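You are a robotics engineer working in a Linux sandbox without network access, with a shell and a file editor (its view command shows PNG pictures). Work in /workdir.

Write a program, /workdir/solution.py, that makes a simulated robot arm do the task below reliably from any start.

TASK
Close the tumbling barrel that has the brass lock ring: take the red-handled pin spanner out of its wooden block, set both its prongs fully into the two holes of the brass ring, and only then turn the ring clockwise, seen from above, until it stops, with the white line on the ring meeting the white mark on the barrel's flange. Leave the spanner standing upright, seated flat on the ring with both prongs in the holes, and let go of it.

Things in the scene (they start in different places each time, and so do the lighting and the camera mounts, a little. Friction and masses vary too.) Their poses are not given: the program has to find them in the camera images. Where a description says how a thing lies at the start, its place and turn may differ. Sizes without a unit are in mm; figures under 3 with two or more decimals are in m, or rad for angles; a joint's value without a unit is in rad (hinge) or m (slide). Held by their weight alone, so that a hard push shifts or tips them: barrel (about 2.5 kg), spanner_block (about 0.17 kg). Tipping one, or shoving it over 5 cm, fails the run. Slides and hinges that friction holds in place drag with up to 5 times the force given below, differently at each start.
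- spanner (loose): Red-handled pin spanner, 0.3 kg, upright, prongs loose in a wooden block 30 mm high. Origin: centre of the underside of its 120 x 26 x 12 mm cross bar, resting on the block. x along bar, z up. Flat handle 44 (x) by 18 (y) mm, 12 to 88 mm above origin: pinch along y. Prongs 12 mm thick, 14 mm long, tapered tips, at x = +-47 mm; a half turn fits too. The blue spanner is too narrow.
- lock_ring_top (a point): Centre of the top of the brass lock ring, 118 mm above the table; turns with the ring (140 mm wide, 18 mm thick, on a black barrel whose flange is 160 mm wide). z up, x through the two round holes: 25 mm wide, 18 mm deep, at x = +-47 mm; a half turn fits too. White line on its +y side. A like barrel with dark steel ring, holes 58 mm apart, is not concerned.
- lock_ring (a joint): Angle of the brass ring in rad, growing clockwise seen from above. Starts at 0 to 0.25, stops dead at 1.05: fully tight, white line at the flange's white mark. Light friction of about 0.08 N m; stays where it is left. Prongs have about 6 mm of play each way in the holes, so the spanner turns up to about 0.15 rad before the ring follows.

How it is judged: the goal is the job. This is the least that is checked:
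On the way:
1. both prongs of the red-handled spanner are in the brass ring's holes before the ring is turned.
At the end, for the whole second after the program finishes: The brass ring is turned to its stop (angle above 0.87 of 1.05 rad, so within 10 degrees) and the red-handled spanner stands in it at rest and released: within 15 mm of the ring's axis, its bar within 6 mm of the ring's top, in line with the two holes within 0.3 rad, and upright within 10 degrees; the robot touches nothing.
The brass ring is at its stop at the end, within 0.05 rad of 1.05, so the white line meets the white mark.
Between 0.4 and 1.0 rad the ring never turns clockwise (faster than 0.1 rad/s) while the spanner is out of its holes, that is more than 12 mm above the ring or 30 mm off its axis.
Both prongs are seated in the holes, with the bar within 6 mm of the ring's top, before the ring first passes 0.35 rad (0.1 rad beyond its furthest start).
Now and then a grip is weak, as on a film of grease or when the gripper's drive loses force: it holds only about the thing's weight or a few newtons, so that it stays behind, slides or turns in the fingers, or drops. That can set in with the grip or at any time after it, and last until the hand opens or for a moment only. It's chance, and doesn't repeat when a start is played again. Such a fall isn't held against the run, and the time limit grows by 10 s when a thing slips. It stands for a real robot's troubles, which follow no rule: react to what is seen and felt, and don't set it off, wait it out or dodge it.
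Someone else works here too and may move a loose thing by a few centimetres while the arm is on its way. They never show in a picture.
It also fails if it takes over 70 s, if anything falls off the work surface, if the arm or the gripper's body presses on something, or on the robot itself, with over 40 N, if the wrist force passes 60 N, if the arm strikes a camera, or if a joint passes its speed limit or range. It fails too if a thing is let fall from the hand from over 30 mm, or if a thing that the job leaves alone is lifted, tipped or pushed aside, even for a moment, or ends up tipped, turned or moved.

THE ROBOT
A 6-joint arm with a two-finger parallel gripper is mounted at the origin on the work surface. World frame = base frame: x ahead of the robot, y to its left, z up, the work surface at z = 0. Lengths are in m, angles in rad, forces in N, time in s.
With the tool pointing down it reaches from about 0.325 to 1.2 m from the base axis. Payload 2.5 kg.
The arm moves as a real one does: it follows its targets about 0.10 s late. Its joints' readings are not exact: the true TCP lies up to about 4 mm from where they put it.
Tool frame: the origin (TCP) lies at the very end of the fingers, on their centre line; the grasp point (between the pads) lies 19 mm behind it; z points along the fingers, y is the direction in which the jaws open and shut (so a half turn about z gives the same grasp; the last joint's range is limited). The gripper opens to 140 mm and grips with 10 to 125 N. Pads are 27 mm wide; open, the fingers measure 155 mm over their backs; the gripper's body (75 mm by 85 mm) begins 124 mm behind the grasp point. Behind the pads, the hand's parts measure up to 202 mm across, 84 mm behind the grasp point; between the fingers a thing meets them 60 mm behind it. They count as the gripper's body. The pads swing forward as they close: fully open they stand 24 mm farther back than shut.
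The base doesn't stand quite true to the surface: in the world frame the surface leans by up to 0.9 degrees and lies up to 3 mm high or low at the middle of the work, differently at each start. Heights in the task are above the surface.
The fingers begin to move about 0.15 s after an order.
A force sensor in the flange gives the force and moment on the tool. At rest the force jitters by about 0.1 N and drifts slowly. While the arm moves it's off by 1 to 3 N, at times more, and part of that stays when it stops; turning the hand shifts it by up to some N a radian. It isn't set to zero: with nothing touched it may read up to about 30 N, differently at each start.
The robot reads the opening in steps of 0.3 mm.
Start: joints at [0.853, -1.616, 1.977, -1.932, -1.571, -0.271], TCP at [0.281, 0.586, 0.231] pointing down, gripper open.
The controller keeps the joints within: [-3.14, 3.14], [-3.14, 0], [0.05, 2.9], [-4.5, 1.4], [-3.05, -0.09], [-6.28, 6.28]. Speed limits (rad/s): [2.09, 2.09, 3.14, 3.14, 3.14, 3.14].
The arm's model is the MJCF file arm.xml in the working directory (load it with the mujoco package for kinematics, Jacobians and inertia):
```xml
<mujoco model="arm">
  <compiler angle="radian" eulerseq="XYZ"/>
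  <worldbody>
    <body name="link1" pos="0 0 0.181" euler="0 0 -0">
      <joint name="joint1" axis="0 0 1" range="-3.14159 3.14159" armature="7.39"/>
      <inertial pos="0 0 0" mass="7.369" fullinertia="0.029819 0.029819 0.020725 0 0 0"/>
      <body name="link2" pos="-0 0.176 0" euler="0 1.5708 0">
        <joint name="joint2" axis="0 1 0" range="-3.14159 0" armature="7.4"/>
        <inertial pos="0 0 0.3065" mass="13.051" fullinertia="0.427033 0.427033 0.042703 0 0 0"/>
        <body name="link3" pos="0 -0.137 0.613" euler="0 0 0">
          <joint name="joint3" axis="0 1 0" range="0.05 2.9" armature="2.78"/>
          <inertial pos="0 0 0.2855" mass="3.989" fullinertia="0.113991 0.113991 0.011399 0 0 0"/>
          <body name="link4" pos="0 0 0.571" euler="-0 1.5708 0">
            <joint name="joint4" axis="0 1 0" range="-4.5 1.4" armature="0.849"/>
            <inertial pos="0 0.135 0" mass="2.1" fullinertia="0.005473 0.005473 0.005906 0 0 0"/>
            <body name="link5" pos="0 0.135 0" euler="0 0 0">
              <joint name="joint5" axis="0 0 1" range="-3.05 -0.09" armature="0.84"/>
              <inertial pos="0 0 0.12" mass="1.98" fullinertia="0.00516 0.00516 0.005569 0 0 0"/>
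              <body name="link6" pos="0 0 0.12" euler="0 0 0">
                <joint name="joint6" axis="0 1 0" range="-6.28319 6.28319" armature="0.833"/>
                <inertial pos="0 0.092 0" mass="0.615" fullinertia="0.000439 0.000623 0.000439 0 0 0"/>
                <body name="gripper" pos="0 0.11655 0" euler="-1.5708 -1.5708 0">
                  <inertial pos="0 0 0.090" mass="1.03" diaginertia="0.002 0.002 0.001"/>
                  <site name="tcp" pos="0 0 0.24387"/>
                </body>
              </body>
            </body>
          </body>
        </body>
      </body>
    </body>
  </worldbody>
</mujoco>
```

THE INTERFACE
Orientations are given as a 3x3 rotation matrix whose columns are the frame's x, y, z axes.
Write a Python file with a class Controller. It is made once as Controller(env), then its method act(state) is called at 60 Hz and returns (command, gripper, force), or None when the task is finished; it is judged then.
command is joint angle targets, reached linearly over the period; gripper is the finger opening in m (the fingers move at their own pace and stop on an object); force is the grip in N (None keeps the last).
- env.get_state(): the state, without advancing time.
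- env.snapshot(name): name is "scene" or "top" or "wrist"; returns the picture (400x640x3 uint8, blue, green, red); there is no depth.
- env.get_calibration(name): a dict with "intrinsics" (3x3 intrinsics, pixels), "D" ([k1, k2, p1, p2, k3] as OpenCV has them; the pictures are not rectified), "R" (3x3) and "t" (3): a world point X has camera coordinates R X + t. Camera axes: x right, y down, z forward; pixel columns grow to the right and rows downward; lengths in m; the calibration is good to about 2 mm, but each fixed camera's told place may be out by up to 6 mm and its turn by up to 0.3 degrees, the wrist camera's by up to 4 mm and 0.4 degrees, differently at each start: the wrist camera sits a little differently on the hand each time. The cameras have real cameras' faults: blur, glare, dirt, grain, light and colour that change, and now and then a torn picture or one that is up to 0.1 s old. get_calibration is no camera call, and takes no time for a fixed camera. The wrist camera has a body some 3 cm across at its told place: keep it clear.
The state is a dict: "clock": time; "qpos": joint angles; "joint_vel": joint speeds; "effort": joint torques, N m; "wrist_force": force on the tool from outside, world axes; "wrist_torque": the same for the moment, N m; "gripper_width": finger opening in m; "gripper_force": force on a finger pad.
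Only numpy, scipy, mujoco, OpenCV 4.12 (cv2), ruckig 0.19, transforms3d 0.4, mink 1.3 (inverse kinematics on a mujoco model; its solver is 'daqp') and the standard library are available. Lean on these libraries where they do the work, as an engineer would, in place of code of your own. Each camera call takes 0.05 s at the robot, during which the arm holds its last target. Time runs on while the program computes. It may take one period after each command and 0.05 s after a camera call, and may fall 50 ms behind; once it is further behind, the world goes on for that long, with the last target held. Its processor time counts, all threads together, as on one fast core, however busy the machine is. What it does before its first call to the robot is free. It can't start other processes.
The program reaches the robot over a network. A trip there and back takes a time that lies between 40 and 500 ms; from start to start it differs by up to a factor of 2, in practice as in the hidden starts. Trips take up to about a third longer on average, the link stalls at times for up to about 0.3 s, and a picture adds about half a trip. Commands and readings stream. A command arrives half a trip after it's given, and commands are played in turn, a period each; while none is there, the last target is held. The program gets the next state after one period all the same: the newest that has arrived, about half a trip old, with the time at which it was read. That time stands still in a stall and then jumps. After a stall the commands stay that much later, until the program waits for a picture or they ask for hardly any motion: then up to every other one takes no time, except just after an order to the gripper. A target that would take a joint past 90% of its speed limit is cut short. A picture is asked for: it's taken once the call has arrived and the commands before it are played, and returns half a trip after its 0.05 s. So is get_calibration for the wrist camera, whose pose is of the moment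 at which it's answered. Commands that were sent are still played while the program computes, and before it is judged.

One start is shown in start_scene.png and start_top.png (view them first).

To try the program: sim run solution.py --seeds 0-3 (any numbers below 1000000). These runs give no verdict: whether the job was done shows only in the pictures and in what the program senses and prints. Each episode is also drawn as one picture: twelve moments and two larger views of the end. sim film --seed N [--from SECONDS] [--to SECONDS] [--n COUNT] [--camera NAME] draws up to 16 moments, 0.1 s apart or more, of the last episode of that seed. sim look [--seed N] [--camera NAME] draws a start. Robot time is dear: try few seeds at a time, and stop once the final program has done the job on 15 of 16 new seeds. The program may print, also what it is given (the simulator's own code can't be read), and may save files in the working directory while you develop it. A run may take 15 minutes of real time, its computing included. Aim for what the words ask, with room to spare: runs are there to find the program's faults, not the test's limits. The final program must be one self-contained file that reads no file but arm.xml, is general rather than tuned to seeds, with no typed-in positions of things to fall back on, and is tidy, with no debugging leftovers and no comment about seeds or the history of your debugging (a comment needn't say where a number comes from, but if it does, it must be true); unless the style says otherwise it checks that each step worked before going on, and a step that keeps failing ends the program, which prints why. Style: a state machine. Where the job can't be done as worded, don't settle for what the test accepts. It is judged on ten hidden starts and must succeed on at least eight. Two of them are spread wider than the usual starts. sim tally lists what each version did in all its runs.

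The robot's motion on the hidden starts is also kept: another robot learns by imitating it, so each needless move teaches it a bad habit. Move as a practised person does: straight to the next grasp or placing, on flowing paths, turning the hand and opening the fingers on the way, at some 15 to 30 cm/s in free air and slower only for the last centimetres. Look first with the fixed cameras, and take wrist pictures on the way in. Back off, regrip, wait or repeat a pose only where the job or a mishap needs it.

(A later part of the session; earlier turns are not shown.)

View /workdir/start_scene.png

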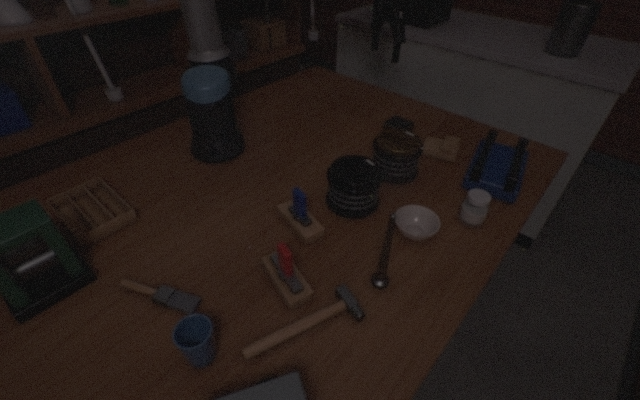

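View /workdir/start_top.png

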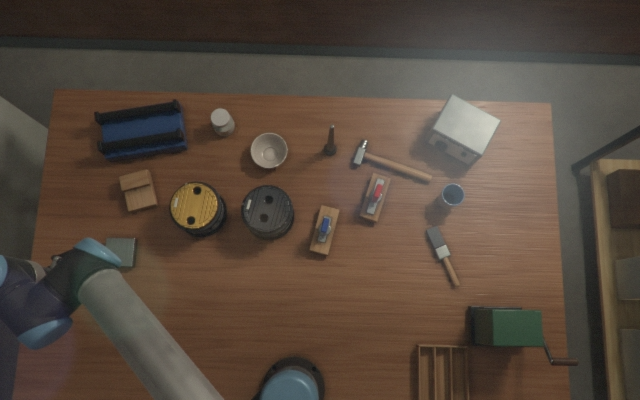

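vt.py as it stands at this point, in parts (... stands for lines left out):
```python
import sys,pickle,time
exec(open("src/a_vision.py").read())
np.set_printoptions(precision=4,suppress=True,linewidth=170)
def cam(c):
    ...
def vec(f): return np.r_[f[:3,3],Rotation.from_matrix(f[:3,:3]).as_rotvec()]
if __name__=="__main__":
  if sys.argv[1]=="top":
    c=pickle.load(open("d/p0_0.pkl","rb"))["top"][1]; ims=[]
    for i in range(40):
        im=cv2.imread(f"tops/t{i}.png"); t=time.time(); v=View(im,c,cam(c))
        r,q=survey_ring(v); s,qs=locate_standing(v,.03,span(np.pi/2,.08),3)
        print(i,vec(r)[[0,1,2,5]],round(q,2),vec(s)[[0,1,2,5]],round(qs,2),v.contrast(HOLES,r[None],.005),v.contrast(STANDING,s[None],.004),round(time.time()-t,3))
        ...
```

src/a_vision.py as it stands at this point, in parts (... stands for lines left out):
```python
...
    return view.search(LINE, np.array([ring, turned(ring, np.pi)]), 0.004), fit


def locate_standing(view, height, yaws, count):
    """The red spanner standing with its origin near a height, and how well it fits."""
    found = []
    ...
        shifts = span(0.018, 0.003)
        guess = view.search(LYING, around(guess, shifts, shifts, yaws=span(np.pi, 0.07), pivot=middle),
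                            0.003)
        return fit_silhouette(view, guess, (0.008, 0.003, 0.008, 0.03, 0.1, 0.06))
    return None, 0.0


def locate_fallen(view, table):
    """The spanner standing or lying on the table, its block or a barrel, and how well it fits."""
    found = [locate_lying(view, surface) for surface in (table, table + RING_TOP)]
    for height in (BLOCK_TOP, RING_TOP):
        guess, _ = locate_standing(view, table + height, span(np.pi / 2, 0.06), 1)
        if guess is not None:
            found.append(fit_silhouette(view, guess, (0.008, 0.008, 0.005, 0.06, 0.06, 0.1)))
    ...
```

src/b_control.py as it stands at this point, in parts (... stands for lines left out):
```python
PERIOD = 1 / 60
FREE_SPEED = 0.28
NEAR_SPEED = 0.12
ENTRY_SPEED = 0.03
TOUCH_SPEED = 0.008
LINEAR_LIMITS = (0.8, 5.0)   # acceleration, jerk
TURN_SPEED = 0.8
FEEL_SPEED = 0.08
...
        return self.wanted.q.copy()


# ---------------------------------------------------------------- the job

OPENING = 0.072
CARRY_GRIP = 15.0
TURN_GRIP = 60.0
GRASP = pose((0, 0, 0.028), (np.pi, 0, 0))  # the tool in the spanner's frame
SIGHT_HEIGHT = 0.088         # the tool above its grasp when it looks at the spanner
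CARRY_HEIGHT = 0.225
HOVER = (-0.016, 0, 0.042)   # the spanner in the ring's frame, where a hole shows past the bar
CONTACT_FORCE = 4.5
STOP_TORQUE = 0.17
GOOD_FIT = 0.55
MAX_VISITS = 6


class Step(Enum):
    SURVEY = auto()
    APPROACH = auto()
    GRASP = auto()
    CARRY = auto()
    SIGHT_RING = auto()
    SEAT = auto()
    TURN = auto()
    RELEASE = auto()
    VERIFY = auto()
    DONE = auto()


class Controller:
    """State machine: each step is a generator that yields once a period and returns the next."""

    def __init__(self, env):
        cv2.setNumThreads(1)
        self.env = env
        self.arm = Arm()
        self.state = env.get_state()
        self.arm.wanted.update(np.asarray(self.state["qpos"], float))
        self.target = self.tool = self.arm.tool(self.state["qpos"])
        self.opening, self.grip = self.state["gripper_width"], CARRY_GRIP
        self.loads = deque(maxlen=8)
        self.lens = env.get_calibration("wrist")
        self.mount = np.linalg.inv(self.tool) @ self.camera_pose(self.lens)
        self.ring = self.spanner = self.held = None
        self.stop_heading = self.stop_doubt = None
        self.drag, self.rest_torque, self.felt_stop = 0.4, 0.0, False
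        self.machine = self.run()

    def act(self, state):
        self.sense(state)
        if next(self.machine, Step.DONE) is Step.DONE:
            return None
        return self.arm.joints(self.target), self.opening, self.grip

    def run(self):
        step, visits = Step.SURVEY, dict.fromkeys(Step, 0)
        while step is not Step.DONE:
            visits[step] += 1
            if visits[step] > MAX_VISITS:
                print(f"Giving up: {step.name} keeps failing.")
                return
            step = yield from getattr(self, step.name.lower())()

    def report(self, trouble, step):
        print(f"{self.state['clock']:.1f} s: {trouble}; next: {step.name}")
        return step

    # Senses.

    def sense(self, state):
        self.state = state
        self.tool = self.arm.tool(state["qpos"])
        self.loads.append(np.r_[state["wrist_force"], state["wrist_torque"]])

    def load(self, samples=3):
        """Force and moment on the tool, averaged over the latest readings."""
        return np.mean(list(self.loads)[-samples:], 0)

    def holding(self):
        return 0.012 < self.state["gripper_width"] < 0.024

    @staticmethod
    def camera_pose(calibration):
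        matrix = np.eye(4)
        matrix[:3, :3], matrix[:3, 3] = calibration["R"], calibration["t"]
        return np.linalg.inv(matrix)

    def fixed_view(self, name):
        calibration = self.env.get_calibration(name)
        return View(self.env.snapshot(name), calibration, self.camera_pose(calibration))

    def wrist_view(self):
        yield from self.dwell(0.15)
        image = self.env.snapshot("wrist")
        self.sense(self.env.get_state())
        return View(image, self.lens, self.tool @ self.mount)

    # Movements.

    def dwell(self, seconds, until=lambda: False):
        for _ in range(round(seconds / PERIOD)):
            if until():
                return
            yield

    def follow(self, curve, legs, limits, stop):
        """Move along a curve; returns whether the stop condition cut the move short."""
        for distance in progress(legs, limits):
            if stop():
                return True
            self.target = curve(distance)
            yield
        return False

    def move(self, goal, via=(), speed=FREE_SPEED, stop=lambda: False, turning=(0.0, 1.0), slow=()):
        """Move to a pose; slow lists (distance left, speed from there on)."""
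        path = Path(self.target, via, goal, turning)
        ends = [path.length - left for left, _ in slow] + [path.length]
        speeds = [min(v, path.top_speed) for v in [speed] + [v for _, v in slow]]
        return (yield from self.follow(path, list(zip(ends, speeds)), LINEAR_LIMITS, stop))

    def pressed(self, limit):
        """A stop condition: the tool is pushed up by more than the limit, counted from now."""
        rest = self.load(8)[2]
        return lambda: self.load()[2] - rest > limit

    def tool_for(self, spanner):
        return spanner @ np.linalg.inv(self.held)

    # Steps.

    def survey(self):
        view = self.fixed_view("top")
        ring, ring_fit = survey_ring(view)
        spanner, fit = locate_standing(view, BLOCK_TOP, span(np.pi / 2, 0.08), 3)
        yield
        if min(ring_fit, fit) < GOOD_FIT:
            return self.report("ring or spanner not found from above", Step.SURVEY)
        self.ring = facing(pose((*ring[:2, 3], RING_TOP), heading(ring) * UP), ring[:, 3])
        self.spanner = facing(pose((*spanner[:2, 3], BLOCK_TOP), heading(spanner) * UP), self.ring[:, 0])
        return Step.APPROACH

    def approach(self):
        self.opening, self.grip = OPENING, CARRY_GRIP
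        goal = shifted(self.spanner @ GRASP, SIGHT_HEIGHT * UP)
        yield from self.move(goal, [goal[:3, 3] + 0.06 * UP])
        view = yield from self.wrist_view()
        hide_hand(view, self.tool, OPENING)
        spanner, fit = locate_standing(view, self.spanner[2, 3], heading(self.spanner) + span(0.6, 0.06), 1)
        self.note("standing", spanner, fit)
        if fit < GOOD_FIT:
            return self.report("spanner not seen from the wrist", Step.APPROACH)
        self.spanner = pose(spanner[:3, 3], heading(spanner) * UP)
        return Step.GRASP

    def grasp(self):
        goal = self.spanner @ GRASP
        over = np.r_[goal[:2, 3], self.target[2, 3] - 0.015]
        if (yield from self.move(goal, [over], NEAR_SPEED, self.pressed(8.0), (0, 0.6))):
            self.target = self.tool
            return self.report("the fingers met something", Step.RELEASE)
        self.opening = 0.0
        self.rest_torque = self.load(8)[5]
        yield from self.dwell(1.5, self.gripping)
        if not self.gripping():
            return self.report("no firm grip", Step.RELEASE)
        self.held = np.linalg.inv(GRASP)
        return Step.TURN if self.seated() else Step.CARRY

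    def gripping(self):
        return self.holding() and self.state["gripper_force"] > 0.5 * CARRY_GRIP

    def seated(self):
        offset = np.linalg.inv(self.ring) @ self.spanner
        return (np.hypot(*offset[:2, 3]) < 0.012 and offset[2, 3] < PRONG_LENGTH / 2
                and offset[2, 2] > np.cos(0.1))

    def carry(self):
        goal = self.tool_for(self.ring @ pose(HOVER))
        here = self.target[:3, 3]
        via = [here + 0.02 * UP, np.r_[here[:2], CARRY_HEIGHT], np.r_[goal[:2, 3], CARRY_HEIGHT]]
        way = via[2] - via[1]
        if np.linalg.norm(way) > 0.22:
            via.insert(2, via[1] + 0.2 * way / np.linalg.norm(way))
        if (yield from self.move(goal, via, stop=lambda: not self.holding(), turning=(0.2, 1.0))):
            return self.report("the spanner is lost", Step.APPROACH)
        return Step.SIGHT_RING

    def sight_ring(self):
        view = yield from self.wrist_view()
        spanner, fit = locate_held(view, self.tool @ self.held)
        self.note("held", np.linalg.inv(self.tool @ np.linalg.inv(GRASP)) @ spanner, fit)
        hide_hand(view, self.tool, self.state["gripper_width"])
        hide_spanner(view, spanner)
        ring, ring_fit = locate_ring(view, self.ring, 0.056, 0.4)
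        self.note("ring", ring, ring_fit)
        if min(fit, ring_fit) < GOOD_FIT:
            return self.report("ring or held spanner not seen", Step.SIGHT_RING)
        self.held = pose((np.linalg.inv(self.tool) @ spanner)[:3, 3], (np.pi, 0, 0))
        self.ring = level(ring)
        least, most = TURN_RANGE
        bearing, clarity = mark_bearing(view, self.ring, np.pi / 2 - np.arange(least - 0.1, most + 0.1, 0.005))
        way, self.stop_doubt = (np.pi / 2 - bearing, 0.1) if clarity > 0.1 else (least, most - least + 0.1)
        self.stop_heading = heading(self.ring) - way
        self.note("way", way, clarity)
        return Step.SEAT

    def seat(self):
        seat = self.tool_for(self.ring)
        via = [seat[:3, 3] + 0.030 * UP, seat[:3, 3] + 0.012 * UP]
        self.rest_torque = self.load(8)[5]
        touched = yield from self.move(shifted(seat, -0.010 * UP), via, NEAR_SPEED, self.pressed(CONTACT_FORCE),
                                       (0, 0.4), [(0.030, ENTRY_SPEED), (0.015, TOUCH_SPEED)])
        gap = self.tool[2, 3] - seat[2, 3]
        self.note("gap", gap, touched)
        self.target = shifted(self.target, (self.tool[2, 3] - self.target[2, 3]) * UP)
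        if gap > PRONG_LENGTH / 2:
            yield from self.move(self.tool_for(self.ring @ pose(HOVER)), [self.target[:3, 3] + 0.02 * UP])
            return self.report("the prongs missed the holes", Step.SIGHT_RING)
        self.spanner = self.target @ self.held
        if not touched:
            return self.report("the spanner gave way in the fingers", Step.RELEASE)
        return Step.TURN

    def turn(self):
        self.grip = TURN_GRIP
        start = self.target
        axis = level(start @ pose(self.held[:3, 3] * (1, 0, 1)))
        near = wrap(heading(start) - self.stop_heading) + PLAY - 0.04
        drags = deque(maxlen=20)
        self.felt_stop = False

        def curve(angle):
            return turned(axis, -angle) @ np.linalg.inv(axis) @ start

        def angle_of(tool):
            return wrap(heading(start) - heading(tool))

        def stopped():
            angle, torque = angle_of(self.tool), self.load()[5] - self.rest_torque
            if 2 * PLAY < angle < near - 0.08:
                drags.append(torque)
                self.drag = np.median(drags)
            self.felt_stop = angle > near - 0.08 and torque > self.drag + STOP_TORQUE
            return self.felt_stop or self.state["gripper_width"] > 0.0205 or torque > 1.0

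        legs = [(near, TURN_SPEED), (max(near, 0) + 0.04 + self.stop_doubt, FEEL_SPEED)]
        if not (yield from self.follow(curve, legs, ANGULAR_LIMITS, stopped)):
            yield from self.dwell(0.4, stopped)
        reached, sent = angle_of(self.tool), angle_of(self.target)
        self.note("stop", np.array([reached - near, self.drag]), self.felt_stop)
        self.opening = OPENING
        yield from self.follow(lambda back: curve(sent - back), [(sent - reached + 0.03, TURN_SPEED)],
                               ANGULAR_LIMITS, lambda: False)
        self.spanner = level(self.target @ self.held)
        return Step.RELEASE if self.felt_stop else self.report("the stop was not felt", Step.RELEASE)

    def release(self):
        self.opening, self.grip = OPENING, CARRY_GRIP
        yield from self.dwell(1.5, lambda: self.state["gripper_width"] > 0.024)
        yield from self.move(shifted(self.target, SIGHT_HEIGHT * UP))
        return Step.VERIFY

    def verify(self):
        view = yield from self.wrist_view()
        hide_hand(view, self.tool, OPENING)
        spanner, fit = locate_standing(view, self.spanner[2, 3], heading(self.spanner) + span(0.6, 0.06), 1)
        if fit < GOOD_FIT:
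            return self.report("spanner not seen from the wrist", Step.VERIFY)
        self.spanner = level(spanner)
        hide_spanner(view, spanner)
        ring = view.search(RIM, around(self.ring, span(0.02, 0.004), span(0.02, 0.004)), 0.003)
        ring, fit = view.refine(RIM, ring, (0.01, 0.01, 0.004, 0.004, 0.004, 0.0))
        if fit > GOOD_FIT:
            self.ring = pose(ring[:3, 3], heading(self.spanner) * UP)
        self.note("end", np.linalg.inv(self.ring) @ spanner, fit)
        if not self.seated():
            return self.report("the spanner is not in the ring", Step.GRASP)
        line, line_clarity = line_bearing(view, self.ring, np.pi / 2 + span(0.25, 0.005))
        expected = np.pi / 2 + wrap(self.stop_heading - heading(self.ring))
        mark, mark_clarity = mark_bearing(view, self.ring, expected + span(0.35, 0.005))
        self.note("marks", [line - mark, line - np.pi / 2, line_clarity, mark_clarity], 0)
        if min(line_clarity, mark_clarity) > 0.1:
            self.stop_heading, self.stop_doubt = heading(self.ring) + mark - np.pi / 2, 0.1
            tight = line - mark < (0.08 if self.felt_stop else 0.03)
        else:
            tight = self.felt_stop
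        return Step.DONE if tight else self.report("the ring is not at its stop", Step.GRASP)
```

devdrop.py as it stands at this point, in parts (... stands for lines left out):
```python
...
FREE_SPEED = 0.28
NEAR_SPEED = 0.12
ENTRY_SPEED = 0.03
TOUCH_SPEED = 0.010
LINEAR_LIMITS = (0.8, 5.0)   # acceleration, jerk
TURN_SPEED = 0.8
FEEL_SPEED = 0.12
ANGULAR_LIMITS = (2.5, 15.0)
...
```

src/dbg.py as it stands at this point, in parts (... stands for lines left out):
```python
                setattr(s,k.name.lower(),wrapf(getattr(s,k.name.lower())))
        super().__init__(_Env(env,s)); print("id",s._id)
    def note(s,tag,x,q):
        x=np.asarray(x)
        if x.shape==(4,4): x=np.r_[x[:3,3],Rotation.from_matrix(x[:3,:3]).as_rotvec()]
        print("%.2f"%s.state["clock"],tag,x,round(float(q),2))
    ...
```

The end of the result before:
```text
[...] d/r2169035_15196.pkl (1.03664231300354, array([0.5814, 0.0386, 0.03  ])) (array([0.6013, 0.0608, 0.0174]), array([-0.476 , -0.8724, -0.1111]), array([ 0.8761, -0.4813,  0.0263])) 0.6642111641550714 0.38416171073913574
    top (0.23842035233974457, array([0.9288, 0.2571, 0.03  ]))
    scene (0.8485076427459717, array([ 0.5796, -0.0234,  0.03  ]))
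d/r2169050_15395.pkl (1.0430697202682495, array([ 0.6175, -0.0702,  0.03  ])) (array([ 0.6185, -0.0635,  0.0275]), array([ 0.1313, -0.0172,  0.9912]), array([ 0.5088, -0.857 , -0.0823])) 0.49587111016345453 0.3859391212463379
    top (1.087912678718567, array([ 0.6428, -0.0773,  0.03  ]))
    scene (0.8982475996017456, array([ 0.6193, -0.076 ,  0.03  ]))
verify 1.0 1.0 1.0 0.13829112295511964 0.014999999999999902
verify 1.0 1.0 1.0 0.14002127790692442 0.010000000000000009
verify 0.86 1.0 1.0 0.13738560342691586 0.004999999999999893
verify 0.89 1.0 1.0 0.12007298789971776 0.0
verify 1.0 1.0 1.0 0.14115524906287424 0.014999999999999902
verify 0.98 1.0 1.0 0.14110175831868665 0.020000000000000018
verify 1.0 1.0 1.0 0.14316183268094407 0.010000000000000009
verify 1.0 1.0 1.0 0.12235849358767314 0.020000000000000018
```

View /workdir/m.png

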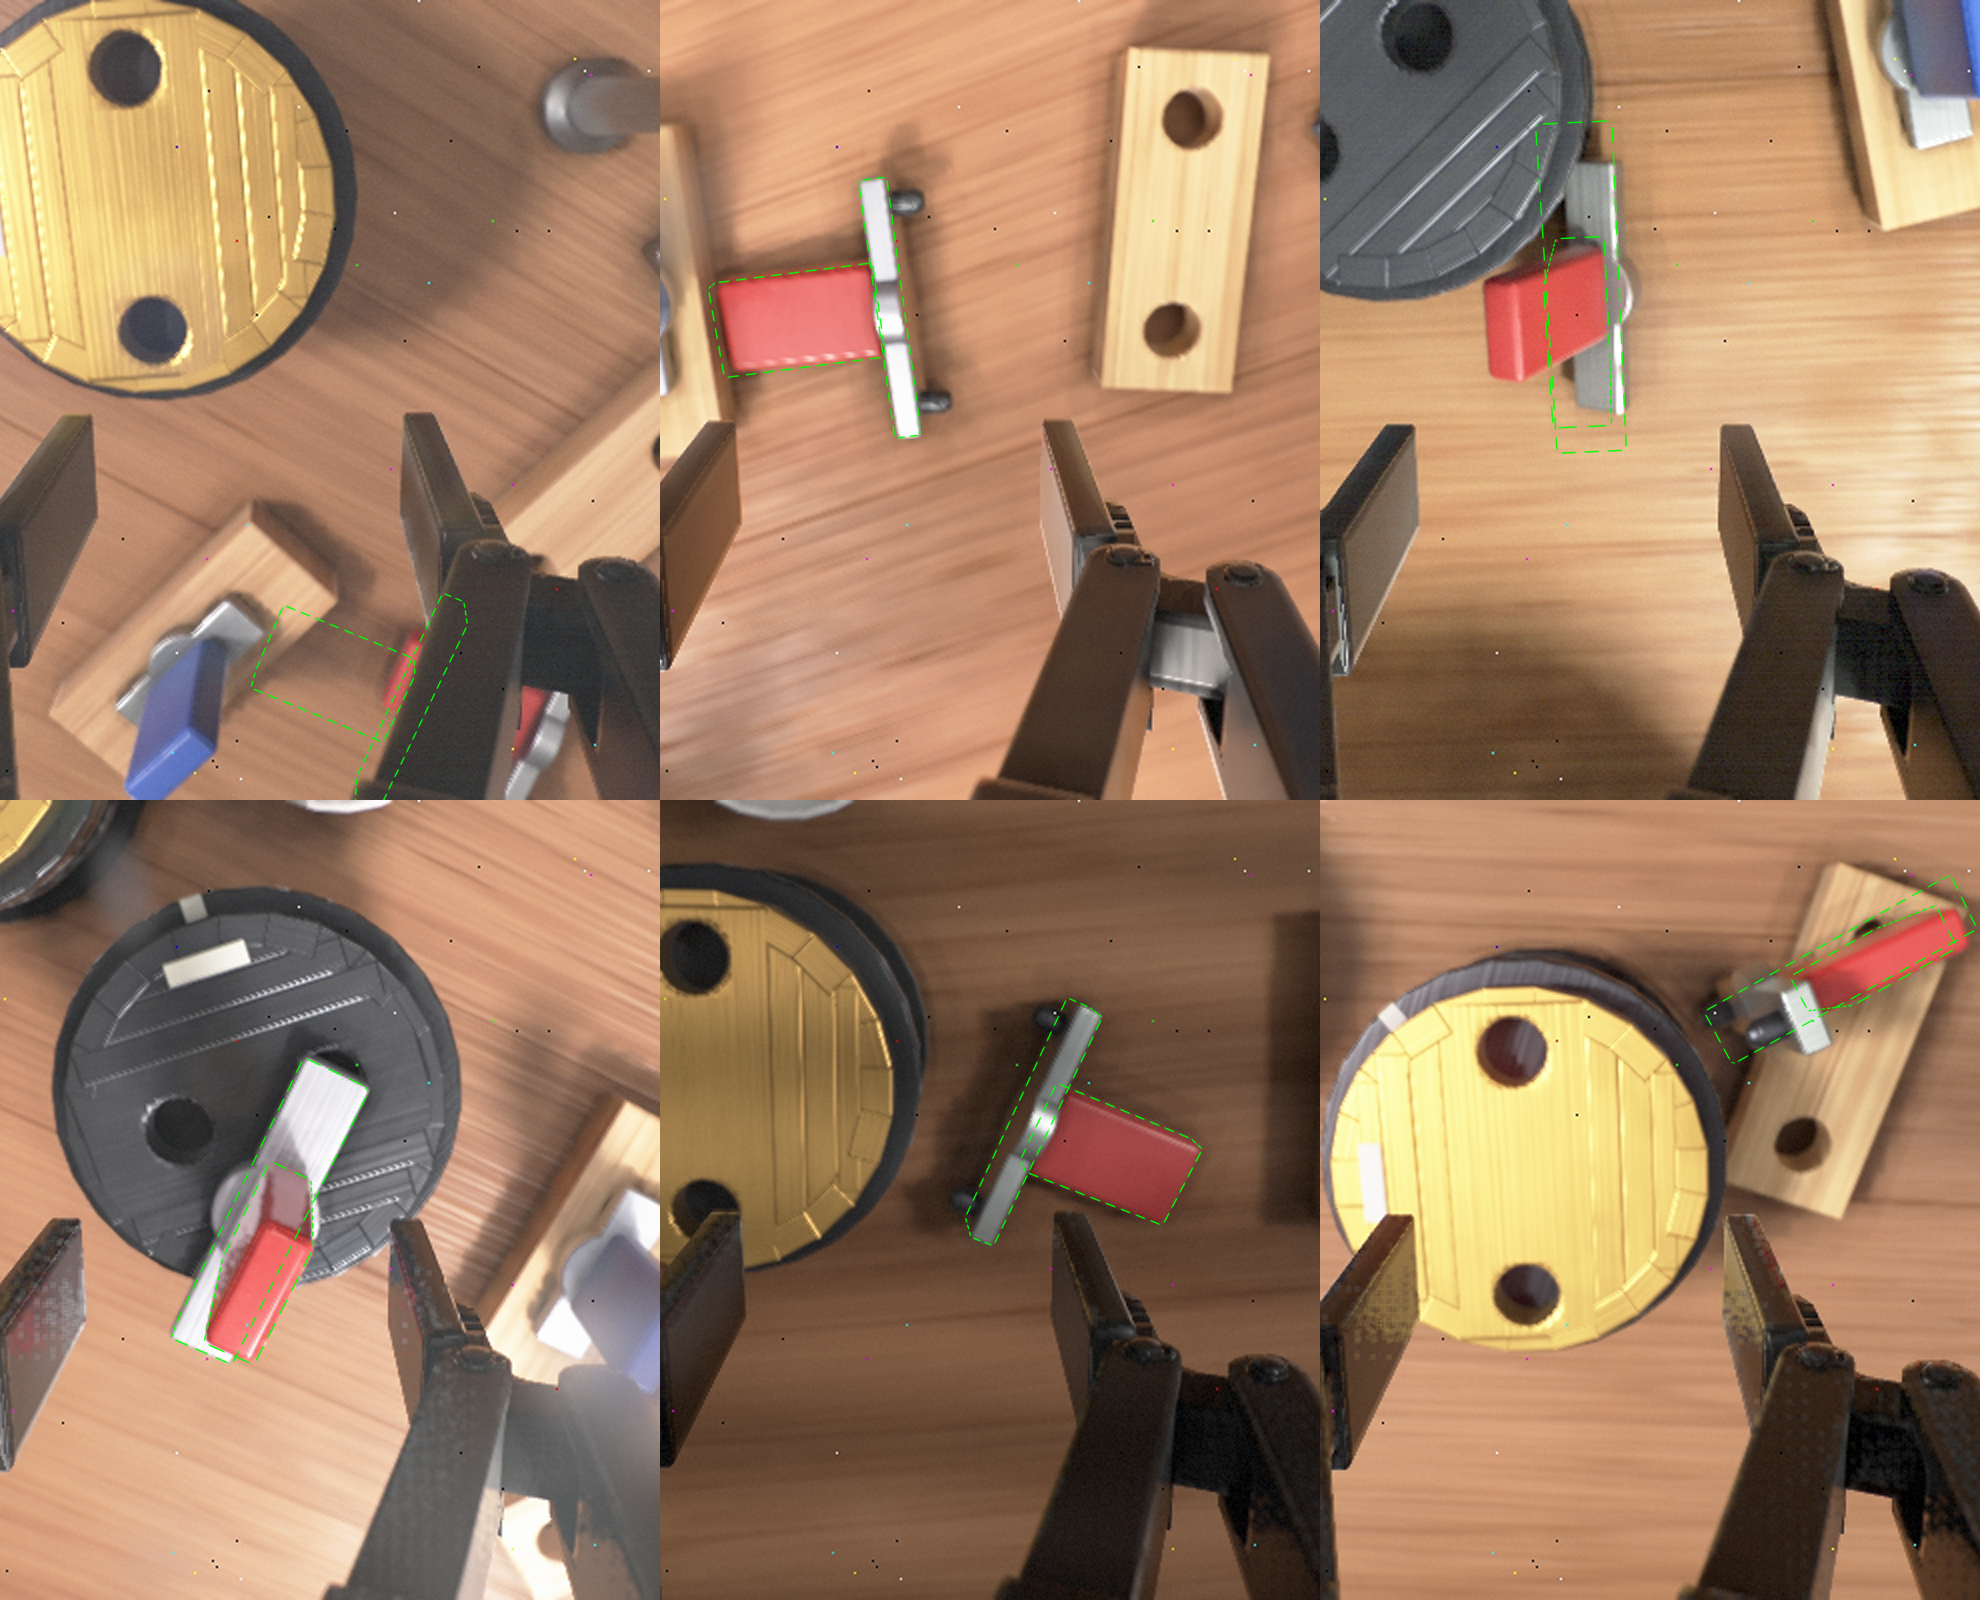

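```bash
cd /workdir; python - <<'E'
s=open("src/a_vision.py").read()
s=s.replace('''def locate_fallen(view, table):''','''def locate_fallen(view):''').replace("for surface in (table, table + RING_TOP)","for surface in (0.0, RING_TOP)").replace("view, table + height,","view, height,").replace("(0.008, 0.003, 0.008, 0.03, 0.1, 0.06)","(0.008, 0.004, 0.008, 0.03, 0.1, 0.06)")
open("src/a_vision.py","w").write(s)
s=open("src/b_control.py").read()
s=s.replace("ENTRY_SPEED = 0.03\n","").replace("TOUCH_SPEED = 0.008\n","TOUCH_SPEED = 0.010\nLEASH = 0.003                # how far the target may lead the arm where contact is expected\n")
a=s.index("# ---------------------------------------------------------------- the job")
s=s[:a]+'''# ---------------------------------------------------------------- the job

OPENING = 0.072
LIGHT_GRIP = 12.0            # lets the spanner slide rather than press hard
FIRM_GRIP = 60.0
CONTACT_FORCE = 4.5
STOP_TORQUE = 0.17           # the rise over the ring's drag that means the stop
MOST_DRAG = 0.4
GOOD_FIT = 0.55
MAX_VISITS = 6

# The tool in the spanner's frame: pinching the flats from above, or, to stand a lying spanner
# up again, holding the handle's narrow sides at a slant.
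PINCH = pose((0, 0, 0.028), (np.pi, 0, 0))
SLANT = pose((0, -0.007, 0.05), (np.pi / 2 + 0.42, 0, 0)) @ pose(rotvec=-np.pi / 2 * UP)
DOWN = pose(rotvec=(np.pi, 0, 0))
SIGHT_HEIGHT = 0.088         # the tool above its pinch when it looks at the spanner
CARRY_HEIGHT = 0.225
SEARCH_HEIGHT = 0.26
HOVER = (-0.016, 0, 0.042)   # the spanner in the ring's frame, where a hole shows past the bar


class Step(Enum):
    SURVEY = auto()       # find spanner and ring with the fixed cameras
    APPROACH = auto()     # go above the spanner
    INSPECT = auto()      # look at it from the wrist
    REACH = auto()        # lower the fingers around it
    GRIP = auto()
    CARRY = auto()        # take it above the ring
    AIM = auto()          # look at ring and held spanner together
    SEAT = auto()         # lower the prongs into the holes
    TURN = auto()         # turn until the stop is felt
    RELEASE = auto()      # let go and draw back, then INSPECT judges the result
    SEARCH = auto()       # find a spanner that fell
    DONE = auto()


def never(*_):
    return False


class Controller:
    """State machine: each step is a generator that yields once a period and returns the next."""

    def __init__(self, env):
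        cv2.setNumThreads(1)
        self.env = env
        self.arm = Arm()
        self.loads = deque(maxlen=8)
        self.sense(env.get_state())
        self.arm.wanted.update(np.asarray(self.state["qpos"], float))
        self.lens = env.get_calibration("wrist")
        self.mount = np.linalg.inv(self.tool) @ self.camera_pose(self.lens)
        self.target, self.opening, self.force = self.tool, self.state["gripper_width"], LIGHT_GRIP
        self.ring = self.spanner = None   # latest poses in the world
        self.held = None                  # the spanner in the tool's frame
        self.slanted = self.slipped = self.felt_stop = False
        self.stop_heading = self.stop_doubt = None   # the ring's heading at its stop
        self.drag, self.rest_torque = MOST_DRAG, 0.0
        self.visits = dict.fromkeys(Step, 0)
        self.machine = self.run()

    def act(self, state):
        self.sense(state)
        if next(self.machine, Step.DONE) is Step.DONE:
            return None
        return self.arm.joints(self.target), self.opening, self.force

    def run(self):
        step = Step.SURVEY
        while step is not Step.DONE:
            self.visits[step] += 1
            if self.visits[step] > MAX_VISITS:
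                print(f"Giving up: {step.name} keeps failing.")
                return
            step = yield from getattr(self, step.name.lower())()

    def report(self, trouble, step):
        print(f"{self.state['clock']:.1f} s: {trouble}; "
              + ("giving up." if step is Step.DONE else f"going to {step.name}."))
        return step

    # Senses.

    def sense(self, state):
        self.state = state
        self.tool = self.arm.tool(state["qpos"])
        self.loads.append(np.r_[state["wrist_force"], state["wrist_torque"]])

    def load(self, samples=3):
        """Force and moment on the tool, averaged over the latest readings."""
        return np.mean(list(self.loads)[-samples:], 0)

    def pressed(self, limit):
        """A stop condition: the tool is pushed up by more than the limit, counted from now."""
        rest = self.load(8)[2]
        return lambda: self.load()[2] - rest > limit

    def holding(self):
        handle = np.ptp(HANDLE[0 if self.slanted else 1])
        return abs(self.state["gripper_width"] - handle) < 0.006

    def upright(self):
        return self.spanner[2, 2] > 0.7

    def near_ring(self):
        offset = self.spanner[:3, 3] - self.ring[:3, 3]
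        return self.upright() and np.linalg.norm(offset) < 0.025

    def seated(self):
        offset = self.spanner[:3, 3] - self.ring[:3, 3]
        return (np.hypot(*offset[:2]) < 0.010 and abs(offset[2]) < PRONG_LENGTH / 2
                and self.spanner[2, 2] > np.cos(0.08))

    @staticmethod
    def camera_pose(calibration):
        matrix = np.eye(4)
        matrix[:3, :3], matrix[:3, 3] = calibration["R"], calibration["t"]
        return np.linalg.inv(matrix)

    def fixed_view(self, name):
        calibration = self.env.get_calibration(name)
        return View(self.env.snapshot(name), calibration, self.camera_pose(calibration))

    def wrist_view(self):
        yield from self.dwell(0.15)
        image = self.env.snapshot("wrist")
        self.sense(self.env.get_state())
        return View(image, self.lens, self.tool @ self.mount)

    def open_hand_view(self):
        view = yield from self.wrist_view()
        hide_hand(view, self.tool, self.state["gripper_width"])
        return view

    def see_held(self, view):
        """Measure where the spanner sits in the hand; returns whether it was seen."""
        if self.slanted:
            spanner, fit = fit_silhouette(view, self.tool @ self.held, (0.004,) * 3 + (0.04, 0.01, 0.01))
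        else:
            spanner, fit = locate_pinched(view, self.tool @ self.held)
        self.note("held", np.linalg.inv(self.tool @ self.held) @ spanner, fit)
        if fit < GOOD_FIT:
            return False
        self.spanner, self.held = spanner, np.linalg.inv(self.tool) @ spanner
        if not self.slanted:
            change = PINCH @ self.held
            pitch = np.arcsin(change[0, 2]) if abs(change[0, 2]) > 0.04 else 0.0
            self.held = np.linalg.inv(PINCH) @ pose(change[:3, 3], (0, pitch, 0))
            self.slipped = pitch != 0.0 or np.linalg.norm(change[:3, 3]) > 0.014
        return True

    def see_mark(self, view):
        """Learn the ring's heading at its stop from the flange's mark; returns whether it shows."""
        expected = np.pi / 2 + wrap(self.stop_heading - heading(self.ring))
        bearing = mark_bearing(view, self.ring, expected + span(0.3, 0.005))
        if bearing is not None:
            self.stop_heading, self.stop_doubt = heading(self.ring) + bearing - np.pi / 2, 0.04
        return bearing is not None

    # Movements.

    def dwell(self, seconds, until=never):
        for _ in range(round(seconds / PERIOD)):
            if until():
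                return
            yield

    def follow(self, curve, legs, limits, stop=never, wait=never, braking=0):
        """Move along a curve; returns whether the stop condition cut the move short."""
        covered = 0.0
        for distance in progress(legs, limits):
            target = curve(distance)
            while wait(target) and not stop():
                yield
            if stop():
                for stride in np.linspace(distance - covered, 0, braking):
                    covered += stride
                    self.target = curve(covered)
                    yield
                return True
            self.target, covered = target, distance
            yield
        return False

    def move(self, goal, via=(), speed=FREE_SPEED, turning=(0.0, 1.0), **conditions):
        path = Path(self.target, via, goal, turning)
        legs = [(path.length, min(speed, path.top_speed))]
        return (yield from self.follow(path, legs, LINEAR_LIMITS, **conditions))

    def touch_down(self, goal, clear):
        """Come down on a pose, feeling for contact from a height above it; returns whether felt."""
        beyond = 0.010
        via = [goal[:3, 3] + height * UP for height in (clear + 0.010, clear - 0.006)]
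        path = Path(self.target, via, shifted(goal, -beyond * UP), (0.0, 0.4))
        legs = [(path.length - beyond - clear, min(NEAR_SPEED, path.top_speed)),
                (path.length, TOUCH_SPEED)]

        def too_far_ahead(target):
            return target[2, 3] < min(self.tool[2, 3], goal[2, 3] + clear) - LEASH

        touched = yield from self.follow(path, legs, LINEAR_LIMITS, self.pressed(CONTACT_FORCE),
                                         too_far_ahead)
        self.target = shifted(self.target, (self.tool[2, 3] - self.target[2, 3]) * UP)
        return touched

    def sight_pose(self):
        """Where the hand looks at the spanner before taking it."""
        if self.upright():
            return shifted(level(self.spanner) @ PINCH, SIGHT_HEIGHT * UP)
        return shifted(level(self.spanner @ SLANT), 0.13 * UP - 0.04 * self.spanner[:3, 2]) @ DOWN

    def socket(self):
        """The spanner's pose in the ring; a slanted hand comes from the side away from the base."""
        if self.slanted and self.ring[:2, 1] @ self.ring[:2, 3] < 0:
            return turned(self.ring, np.pi)
        return self.ring

    def hover_pose(self):
        """Where the hand, holding the spanner, looks at the ring."""
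        if self.slanted:
            return self.socket() @ pose((0, 0.04, 0.098), -np.pi / 2 * UP) @ DOWN
        return self.ring @ pose(HOVER) @ np.linalg.inv(self.held)

    # Steps.

    def survey(self):
        view = self.fixed_view("top" if self.visits[Step.SURVEY] % 3 else "scene")
        if self.ring is None:
            ring, fit = survey_ring(view)
            self.ring = ring if fit > GOOD_FIT else None
        if self.spanner is None:
            spanner, fit = locate_standing(view, BLOCK_TOP, span(np.pi / 2, 0.08), 3)
            self.spanner = spanner if fit > GOOD_FIT else None
        yield
        if self.ring is None or self.spanner is None:
            return self.report("ring or spanner not found", Step.SURVEY)
        self.spanner = facing(self.spanner, self.ring[:, 0])
        self.stop_heading = heading(self.ring) - np.mean(TURN_RANGE)
        self.stop_doubt = np.ptp(TURN_RANGE) / 2 + 0.03
        return Step.APPROACH

    def approach(self):
        self.opening = OPENING
        goal = self.sight_pose()
        far = np.linalg.norm(goal[:2, 3] - self.target[:2, 3]) > 0.03
        yield from self.move(goal, [goal[:3, 3] + 0.06 * UP] if far else [])
        return Step.INSPECT

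    def inspect(self):
        for _ in range(2):
            view, fit = (yield from self.open_hand_view()), 0.0
            if self.upright():
                yaws = heading(self.spanner) + span(0.6, 0.06)
                spanner, fit = locate_standing(view, self.spanner[2, 3], yaws, 1)
            if fit < GOOD_FIT:
                spanner, fit = locate_fallen(view)
            self.note("spanner", spanner, fit)
            if fit >= GOOD_FIT:
                break
        else:
            return self.report("the spanner is not where it was expected", Step.SEARCH)
        was_upright, self.spanner = self.upright(), spanner
        if self.upright():
            self.spanner = facing(spanner, self.target[:, 0])
        if self.upright() != was_upright:
            return self.report("the spanner lies differently", Step.APPROACH)
        if self.near_ring() and self.ring_is_tight(view):
            print(f"{self.state['clock']:.1f} s: the ring is at its stop, the spanner stands in it.")
            return Step.DONE
        return Step.REACH

    def ring_is_tight(self, view):
        hide_spanner(view, self.spanner)
        along = facing(self.spanner, self.ring[:, 0])
        ring, rim_fit, line_fit = locate_covered_ring(view, pose(self.ring[:3, 3], heading(along) * UP))
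        self.note("end", np.linalg.inv(ring) @ self.spanner, line_fit)
        if rim_fit > GOOD_FIT:
            self.ring = level(ring) if line_fit > GOOD_FIT else pose(ring[:3, 3], heading(along) * UP)
        if not self.seated():
            return False
        if self.see_mark(view) and min(rim_fit, line_fit) > GOOD_FIT:
            self.note("left", wrap(heading(self.ring) - self.stop_heading), rim_fit)
            return wrap(heading(self.ring) - self.stop_heading) < (0.05 if self.felt_stop else 0.025)
        return self.felt_stop

    def reach(self):
        self.slanted, self.slipped = not self.upright(), False
        if self.slanted:
            goal = self.spanner @ SLANT
            if np.hypot(*(goal[:2, 3] - 0.36 * goal[:2, 2])) < 0.27:
                return self.report("the spanner lies too near the arm's base", Step.DONE)
            yield from self.touch_down(goal, 0.034)
            blocked = self.tool[2, 3] - goal[2, 3] > 0.012
            yield from self.move(shifted(self.target, 0.005 * UP))
            self.held = np.linalg.inv(shifted(SLANT, (0, 0.005, 0)))
        else:
            goal = level(self.spanner) @ PINCH
            over = np.r_[goal[:2, 3], self.target[2, 3] - 0.015]
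            blocked = yield from self.move(goal, [over], NEAR_SPEED, (0, 0.6), stop=self.pressed(8.0))
            self.held = np.linalg.inv(PINCH)
        if blocked:
            self.target = self.tool
            return self.report("the fingers met something", Step.RELEASE)
        return Step.GRIP

    def grip(self):
        def firm():
            return self.holding() and self.state["gripper_force"] > 0.5 * self.force

        self.opening, self.force = 0.0, FIRM_GRIP if self.slanted else LIGHT_GRIP
        self.rest_torque = self.load(8)[5]
        yield from self.dwell(1.3, firm)
        if firm():
            return Step.TURN if self.seated() else Step.CARRY
        if not self.holding():
            return self.report("the fingers missed the handle", Step.RELEASE)
        yield from self.let_go()
        return self.report("the grip is weak", Step.GRIP)

    def carry(self):
        goal, here = self.hover_pose(), self.target[:3, 3]
        way = goal[:2, 3] - here[:2]
        distance = np.linalg.norm(way)
        height = max(CARRY_HEIGHT, goal[2, 3], here[2] + 0.04)
        via, speed = [here + 0.02 * UP, np.r_[here[:2], height], np.r_[goal[:2, 3], height]], FREE_SPEED
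        if distance > 0.22:
            via.insert(2, np.r_[here[:2] + 0.2 * way / distance, height])
        elif distance < 0.08:
            via, speed = [np.r_[here[:2], max(goal[2, 3], here[2] + 0.04)]], NEAR_SPEED
        climb = max(0.2, 0.7 * (height - here[2]) / (height - here[2] + distance))
        lost = yield from self.move(goal, via, speed, (climb, 1.0), stop=lambda: not self.holding(),
                                    braking=14)
        if not lost:
            return Step.AIM
        left_behind = self.upright() and np.linalg.norm(self.tool[:2, 3] - here[:2]) < 0.015
        return self.report("the spanner slipped out", Step.APPROACH if left_behind else Step.SEARCH)

    def aim(self):
        view = yield from self.wrist_view()
        if not self.holding():
            return self.report("the spanner slipped out", Step.SEARCH)
        if not self.see_held(view):
            return self.report("the held spanner is not seen clearly", Step.AIM)
        hide_hand(view, self.tool, self.state["gripper_width"])
        hide_spanner(view, self.spanner)
        ring, fit = locate_ring(view, self.ring, 0.06, 0.4)
        self.note("ring", ring, fit)
        if fit < GOOD_FIT:
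            if view.support(RIM, ring) > GOOD_FIT:
                self.ring = pose(ring[:3, 3], heading(self.ring) * UP)
                yield from self.move(self.hover_pose(), speed=NEAR_SPEED)
            return self.report("the ring's holes are not seen clearly", Step.AIM)
        self.ring = level(ring)
        self.note("way", heading(self.ring) - self.stop_heading, self.see_mark(view))
        return Step.SEAT

    def seat(self):
        goal = self.socket() @ np.linalg.inv(self.held)
        self.rest_torque = self.load(8)[5]
        touched = yield from self.touch_down(goal, PRONG_LENGTH + (0.009 if self.slanted else 0.004))
        self.spanner = self.target @ self.held
        self.note("gap", self.tool[2, 3] - goal[2, 3], touched)
        if not self.holding():
            return self.report("the spanner slipped out", Step.SEARCH)
        if not touched or self.spanner[2, 3] - self.ring[2, 3] > 0.005:
            self.see_held((yield from self.wrist_view()))
        if self.spanner[2, 3] - self.ring[2, 3] > PRONG_LENGTH / 2:
            yield from self.move(self.hover_pose(), [self.target[:3, 3] + 0.035 * UP], NEAR_SPEED,
                                 (0.4, 1.0))
            return self.report("the prongs missed the holes", Step.AIM)
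        if self.slanted or self.slipped or not touched:
            return self.report("the spanner needs a fresh grip", Step.RELEASE)
        return Step.TURN

    def turn(self):
        self.force, self.felt_stop = FIRM_GRIP, False
        start = self.target
        axis = level(start @ pose((self.held[0, 3], 0, 0)))
        expected = wrap(heading(facing(start, self.ring[:, 0])) - self.stop_heading) + PLAY
        early, late = expected - self.stop_doubt, expected + self.stop_doubt + 0.07
        drags = deque(maxlen=20)

        def curve(angle):
            return turned(axis, -angle) @ np.linalg.inv(axis) @ start

        def angle_of(tool):
            return wrap(heading(start) - heading(tool))

        def stopped():
            angle, torque = angle_of(self.tool), self.load()[5] - self.rest_torque
            if 2 * PLAY < angle < early - 0.08:
                drags.append(torque)
                self.drag = np.median(drags)
            self.felt_stop = angle > early - 0.08 and torque > self.drag + STOP_TORQUE
            pried_open = self.state["gripper_width"] > np.ptp(HANDLE[1]) + 0.0025
            return self.felt_stop or pried_open or not self.holding() or torque > 2.5 * MOST_DRAG

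        if not (yield from self.follow(curve, [(early, TURN_SPEED), (late, FEEL_SPEED)],
                                       ANGULAR_LIMITS, stopped)):
            yield from self.dwell(0.5, stopped)
        reached, sent = angle_of(self.tool), angle_of(self.target)
        self.note("stop", np.array([reached - expected, self.drag]), self.felt_stop)
        self.opening = OPENING
        yield from self.follow(lambda back: curve(sent - back),
                               [(sent - reached + 0.03, TURN_SPEED)], ANGULAR_LIMITS)
        self.spanner = level(self.target @ self.held)
        self.ring = pose(self.ring[:3, 3], heading(facing(self.spanner, self.ring[:, 0])) * UP)
        return Step.RELEASE if self.felt_stop else self.report("the stop was not felt", Step.RELEASE)

    def let_go(self):
        self.opening = OPENING
        yield from self.dwell(1.5, lambda: not self.holding())

    def release(self):
        yield from self.let_go()
        yield from self.move(shifted(self.target, -SIGHT_HEIGHT * self.target[:3, 2]))
        return Step.APPROACH if self.slanted or self.slipped else Step.INSPECT

    def search(self):
        self.opening = OPENING
        above = level(self.target) @ DOWN
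        above[2, 3] = SEARCH_HEIGHT
        yield from self.move(above, turning=(0.3, 1.0))
        view = yield from self.open_hand_view()
        spanner, fit = locate_fallen(view)
        self.note("fallen", spanner, fit)
        if fit >= GOOD_FIT:
            self.spanner = spanner
            if self.upright():
                self.spanner = facing(spanner, self.ring[:, 0])
            return Step.APPROACH
        redness, place = reddest(view)
        if redness < 0.65:
            redness, place = max((reddest(self.fixed_view(name)) for name in ("scene", "top")),
                                 key=lambda patch: patch[0])
        if redness < 0.4:
            return self.report("the spanner is nowhere to be seen", Step.SEARCH)
        above[:2, 3] = place[:2] - 0.02 * above[:2, 0]
        yield from self.move(above)
        return self.report("the spanner is not recognised standing or lying flat", Step.SEARCH)
'''
s=s.replace('''        self.ring = pose(self.ring[:3, 3], heading(facing(self.spanner, self.ring[:, 0])) * UP)
''','''        self.ring = turned(self.ring, -max(0.0, reached - PLAY))
''').replace('''self.note("way", heading(self.ring) - self.stop_heading, self.see_mark(view))''','''self.see_mark(view)
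        self.note("way", heading(self.ring) - self.stop_heading, self.stop_doubt)''')
open("src/b_control.py","w").write(s)
s=open("src/dbg.py").read()
s=s.replace("x=np.asarray(x)","x=np.asarray(x if x is not None else 0)")
open("src/dbg.py","w").write(s)
E
cat > src/drop.py <<'E'

_B2=Controller
class Controller(_B2):
    _dropped=False; _y=None; _k=0
    def act(s,st):
        r=super().act(st)
        if r and s._step=="CARRY" and not s._dropped:
            if s._y is None: s._y=s.target[1,3]+FRAC*(s.ring[1,3]-s.target[1,3])
            if s.target[1,3]>s._y:
                s._k+=1
                if s._k<14: return r[0],.03,r[2]
                s._dropped=True
        return r
E
cat > mk.sh <<'E'
cat src/a_vision.py src/b_control.py src/dbg.py > dev.py
(cat dev.py src/drop.py; echo "FRAC=${1:-0.2}") > devdrop.py
(cat src/a_vision.py src/b_control.py) | grep -v 'self.note(' > solution.py
E
sh mk.sh 0.15; python - <<'E'
exec(open("solution.py").read()); print(SLANT.round(2))
import pickle,glob
for f in sorted(glob.glob("d/p[01]*.pkl")):
    o=pickle.load(open(f,"rb"))
    L=[o["scene"],o["top"]] if isinstance(o,dict) else [(o[1][i][2],o[1][i][3]) for i in(1,0)]
    for im,c in L:
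        v=View(im,c,Controller.camera_pose(c)); r,q=survey_ring(v); s,qs=locate_standing(v,.03,span(np.pi/2,.08),3); print(f,r[:2,3].round(3),round(heading(r),2),q,s[:3,3].round(3),round(heading(s),2),qs)
c=pickle.load(open("d/p0_0.pkl","rb"))["top"][1]
for i in range(40):
    v=View(cv2.imread(f"tops/t{i}.png"),c,Controller.camera_pose(c)); r,q=survey_ring(v); s,qs=locate_standing(v,.03,span(np.pi/2,.08),3); print(i,round(heading(r),2),round(q,2),round(qs,2),end=" | ")
E
sim run dev.py --seeds 22-25 | tee out.txt | grep -v picture
```

```text
[[ 0.    1.    0.    0.  ]
 [ 0.41 -0.   -0.91 -0.01]
 [-0.91  0.   -0.41  0.05]
 [ 0.    0.    0.    1.  ]]
d/p0_0.pkl [0.572 0.306] -0.25 1.0 [ 0.617 -0.097  0.029] 0.53 0.6949152542372882
d/p0_0.pkl [0.582 0.29 ] -0.25 1.0 [ 0.615 -0.093  0.03 ] 0.24 0.9032258064516129
d/p0_1.pkl [0.438 0.093] 0.79 1.0 [ 0.621 -0.287  0.031] -0.08 0.6140350877192983
d/p0_1.pkl [0.431 0.101] 0.79 1.0 [ 0.607 -0.261  0.029] 0.25 1.0
d/p1_2.pkl [0.572 0.306] -0.25 1.0 [ 0.617 -0.097  0.029] 0.53 0.6949152542372882
d/p1_2.pkl [0.582 0.29 ] -0.25 1.0 [ 0.615 -0.093  0.03 ] 0.24 0.9032258064516129
d/p1_3.pkl [0.888 0.163] 1.46 0.32142857142857145 [ 0.526 -0.264  0.028] -0.02 0.5714285714285714
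d/p1_3.pkl [0.571 0.295] -0.19 1.0 [ 0.529 -0.263  0.03 ] -0.02 0.9180327868852459
d/p1_4.pkl [0.438 0.093] 0.79 1.0 [ 0.621 -0.287  0.031] -0.08 0.6140350877192983
d/p1_4.pkl [0.431 0.101] 0.79 1.0 [ 0.607 -0.261  0.029] 0.25 1.0
0 -0.25 1.0 0.9 | 1 0.79 1.0 1.0 | 2 -0.17 1.0 0.98 | 3 0.52 1.0 0.89 | 4 -0.0 1.0 0.93 | 5 0.24 1.0 0.94 | 6 0.25 1.0 0.9 | 7 0.08 1.0 0.98 | 8 0.76 1.0 0.86 | 9 0.58 1.0 0.85 | 10 -0.13 1.0 0.98 | 11 -0.17 1.0 0.93 | 12 -0.1 1.0 0.94 | 13 0.11 1.0 0.97 | 14 0.84 1.0 0.92 | 15 -0.25 1.0 1.0 | 16 0.15 1.0 0.92 | 17 0.21 1.0 0.83 | 18 0.03 1.0 0.98 | 19 -0.13 1.0 1.0 | 20 0.49 1.0 0.88 | 21 -0.0 1.0 0.95 | 22 0.56 1.0 0.98 | 23 -0.19 1.0 1.0 | 24 0.42 1.0 1.0 | 25 0.24 1.0 0.94 | 26 0.52 1.0 1.0 | 27 0.19 1.0 0.95 | 28 -0.19 1.0 1.0 | 29 0.18 1.0 1.0 | 30 0.39 1.0 0.98 | 31 0.26 1.0 1.0 | 32 0.18 1.0 0.98 | 33 0.12 1.0 0.89 | 34 0.42 1.0 1.0 | 35 0.98 1.0 0.86 | 36 0.27 1.0 0.92 | 37 0.53 1.0 0.94 | 38 0.61 1.0 0.85 | 39 0.16 1.0 0.98 | seed 22: ran (17.4 s, 0.25 s of it while the program computed)
  peaks (forces smoothed over 0.04 s; joint_speed as a share of its limit): {'wrist_N': 19.15, 'joint_speed': 0.36}
  printed:
    id 2176060_26447
    4.47 spanner [ 0.4522 -0.2659  0.025  -0.0035  0.0045  0.0606] 0.95
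    9.37 held [ 0.0001 -0.      0.004  -0.0001  0.0059  0.0033] 0.98
    9.37 ring [ 0.6216  0.1761  0.1131 -0.0005  0.0003  0.5593] 1.0
    9.37 way 0.9294864755367178 0.04
    11.92 gap 0.000932604317888247 1.0
    14.34 stop [-0.0036 -0.092 ] 1.0
    15.99 spanner [ 0.6219  0.1773  0.1099 -0.0044  0.0049 -0.5094] 1.0
    15.99 end [ 0.0006  0.     -0.0032 -0.0044  0.0041 -0.1368] 1.0
    15.99 left 0.01758827775741212 1.0
    16.0 s: the ring is at its stop, the spanner stands in it.
seed 23: ran (21.25 s, 0.32 s of it while the program computed)
  peaks (forces smoothed over 0.04 s; joint_speed as a share of its limit): {'wrist_N': 27.86, 'joint_speed': 0.31}; upsets: ['barrel was moved 27 mm at 2.0 s']
  printed:
    id 2176056_26451
    4.39 spanner [ 0.5374 -0.2116  0.0336 -0.0025 -0.001  -0.2893] 0.95
    6.8 s: the spanner slipped out; going to APPROACH.
    8.09 spanner [ 0.5368 -0.2114  0.0331 -0.0039  0.0009 -0.2952] 0.92
    12.62 held [-0.0002 -0.      0.0037 -0.0009  0.0042 -0.0022] 0.98
    12.62 ring [ 0.5443  0.2428  0.1215 -0.0001  0.0006 -0.1771] 1.0
    12.62 way 0.844817537974965 0.04
    15.58 gap 0.00017405212757676258 1.0
    18.07 stop [0.003  0.0973] 1.0
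    19.83 spanner [ 0.5441  0.2433  0.1196  0.0017  0.0003 -1.1828] 0.95
    19.83 end [ 0.0005 -0.0002 -0.0024  0.0021  0.0008 -0.1424] 1.0
    19.83 left 0.016509085053439954 1.0
    19.8 s: the ring is at its stop, the spanner stands in it.
seed 24: ran (15.97 s, 0.25 s of it while the program computed)
  peaks (forces smoothed over 0.04 s; joint_speed as a share of its limit): {'wrist_N': 26.22, 'joint_speed': 0.29}; upsets: ['barrel was moved 35 mm at 2.3 s']
  printed:
    id 2176057_26450
    4.22 spanner [ 0.5737 -0.1446  0.026   0.0032 -0.0065  0.6789] 1.0
    8.45 held [-0.0001  0.0042  0.0044 -0.0046  0.0009  0.0012] 0.86
    8.45 ring [ 0.5013  0.1372  0.1209 -0.0002 -0.0003  0.4022] 1.0
    8.45 way 0.9463102143406246 0.04
    10.95 gap 0.0008481044546968242 1.0
    12.85 stop [-0.0522  0.3175] 1.0
    14.57 spanner [ 0.5058  0.1362  0.118   0.0141 -0.0034 -0.5988] 1.0
    14.57 end [-0.0006  0.0025 -0.0024  0.0135  0.0015 -0.0766] 0.83
    14.6 s: the ring is at its stop, the spanner stands in it.
seed 25: ran (21.22 s, 0.25 s of it while the program computed)
  peaks (forces smoothed over 0.04 s; joint_speed as a share of its limit): {'wrist_N': 22.35, 'joint_speed': 0.31}
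  printed:
    id 2176057_26454
    4.38 spanner [ 0.5456 -0.212   0.0289 -0.0003  0.0058 -0.6394] 0.93
    6.9 s: the spanner slipped out; going to APPROACH.
    8.09 spanner [ 0.5484 -0.2087  0.0287 -0.0024  0.0036 -0.6417] 0.98
    13.15 held [0.     0.0032 0.0035 0.0008 0.0027 0.0035] 0.9
    13.15 ring [0.4682 0.2952 0.1185 0.0004 0.0005 0.2025] 1.0
    13.15 way 0.9180879998505704 0.04
    15.68 gap 0.001028805199694116 1.0
    18.10 stop [-0.0044  0.435 ] 1.0
    19.80 spanner [ 0.472   0.2961  0.1162 -0.0017  0.0028 -0.8524] 0.79
    19.80 end [-0.0005  0.0004 -0.0017 -0.0016  0.0014 -0.1382] 1.0
    19.80 left 0.016336832762708475 1.0
    19.8 s: the ring is at its stop, the spanner stands in it.
4 run
```

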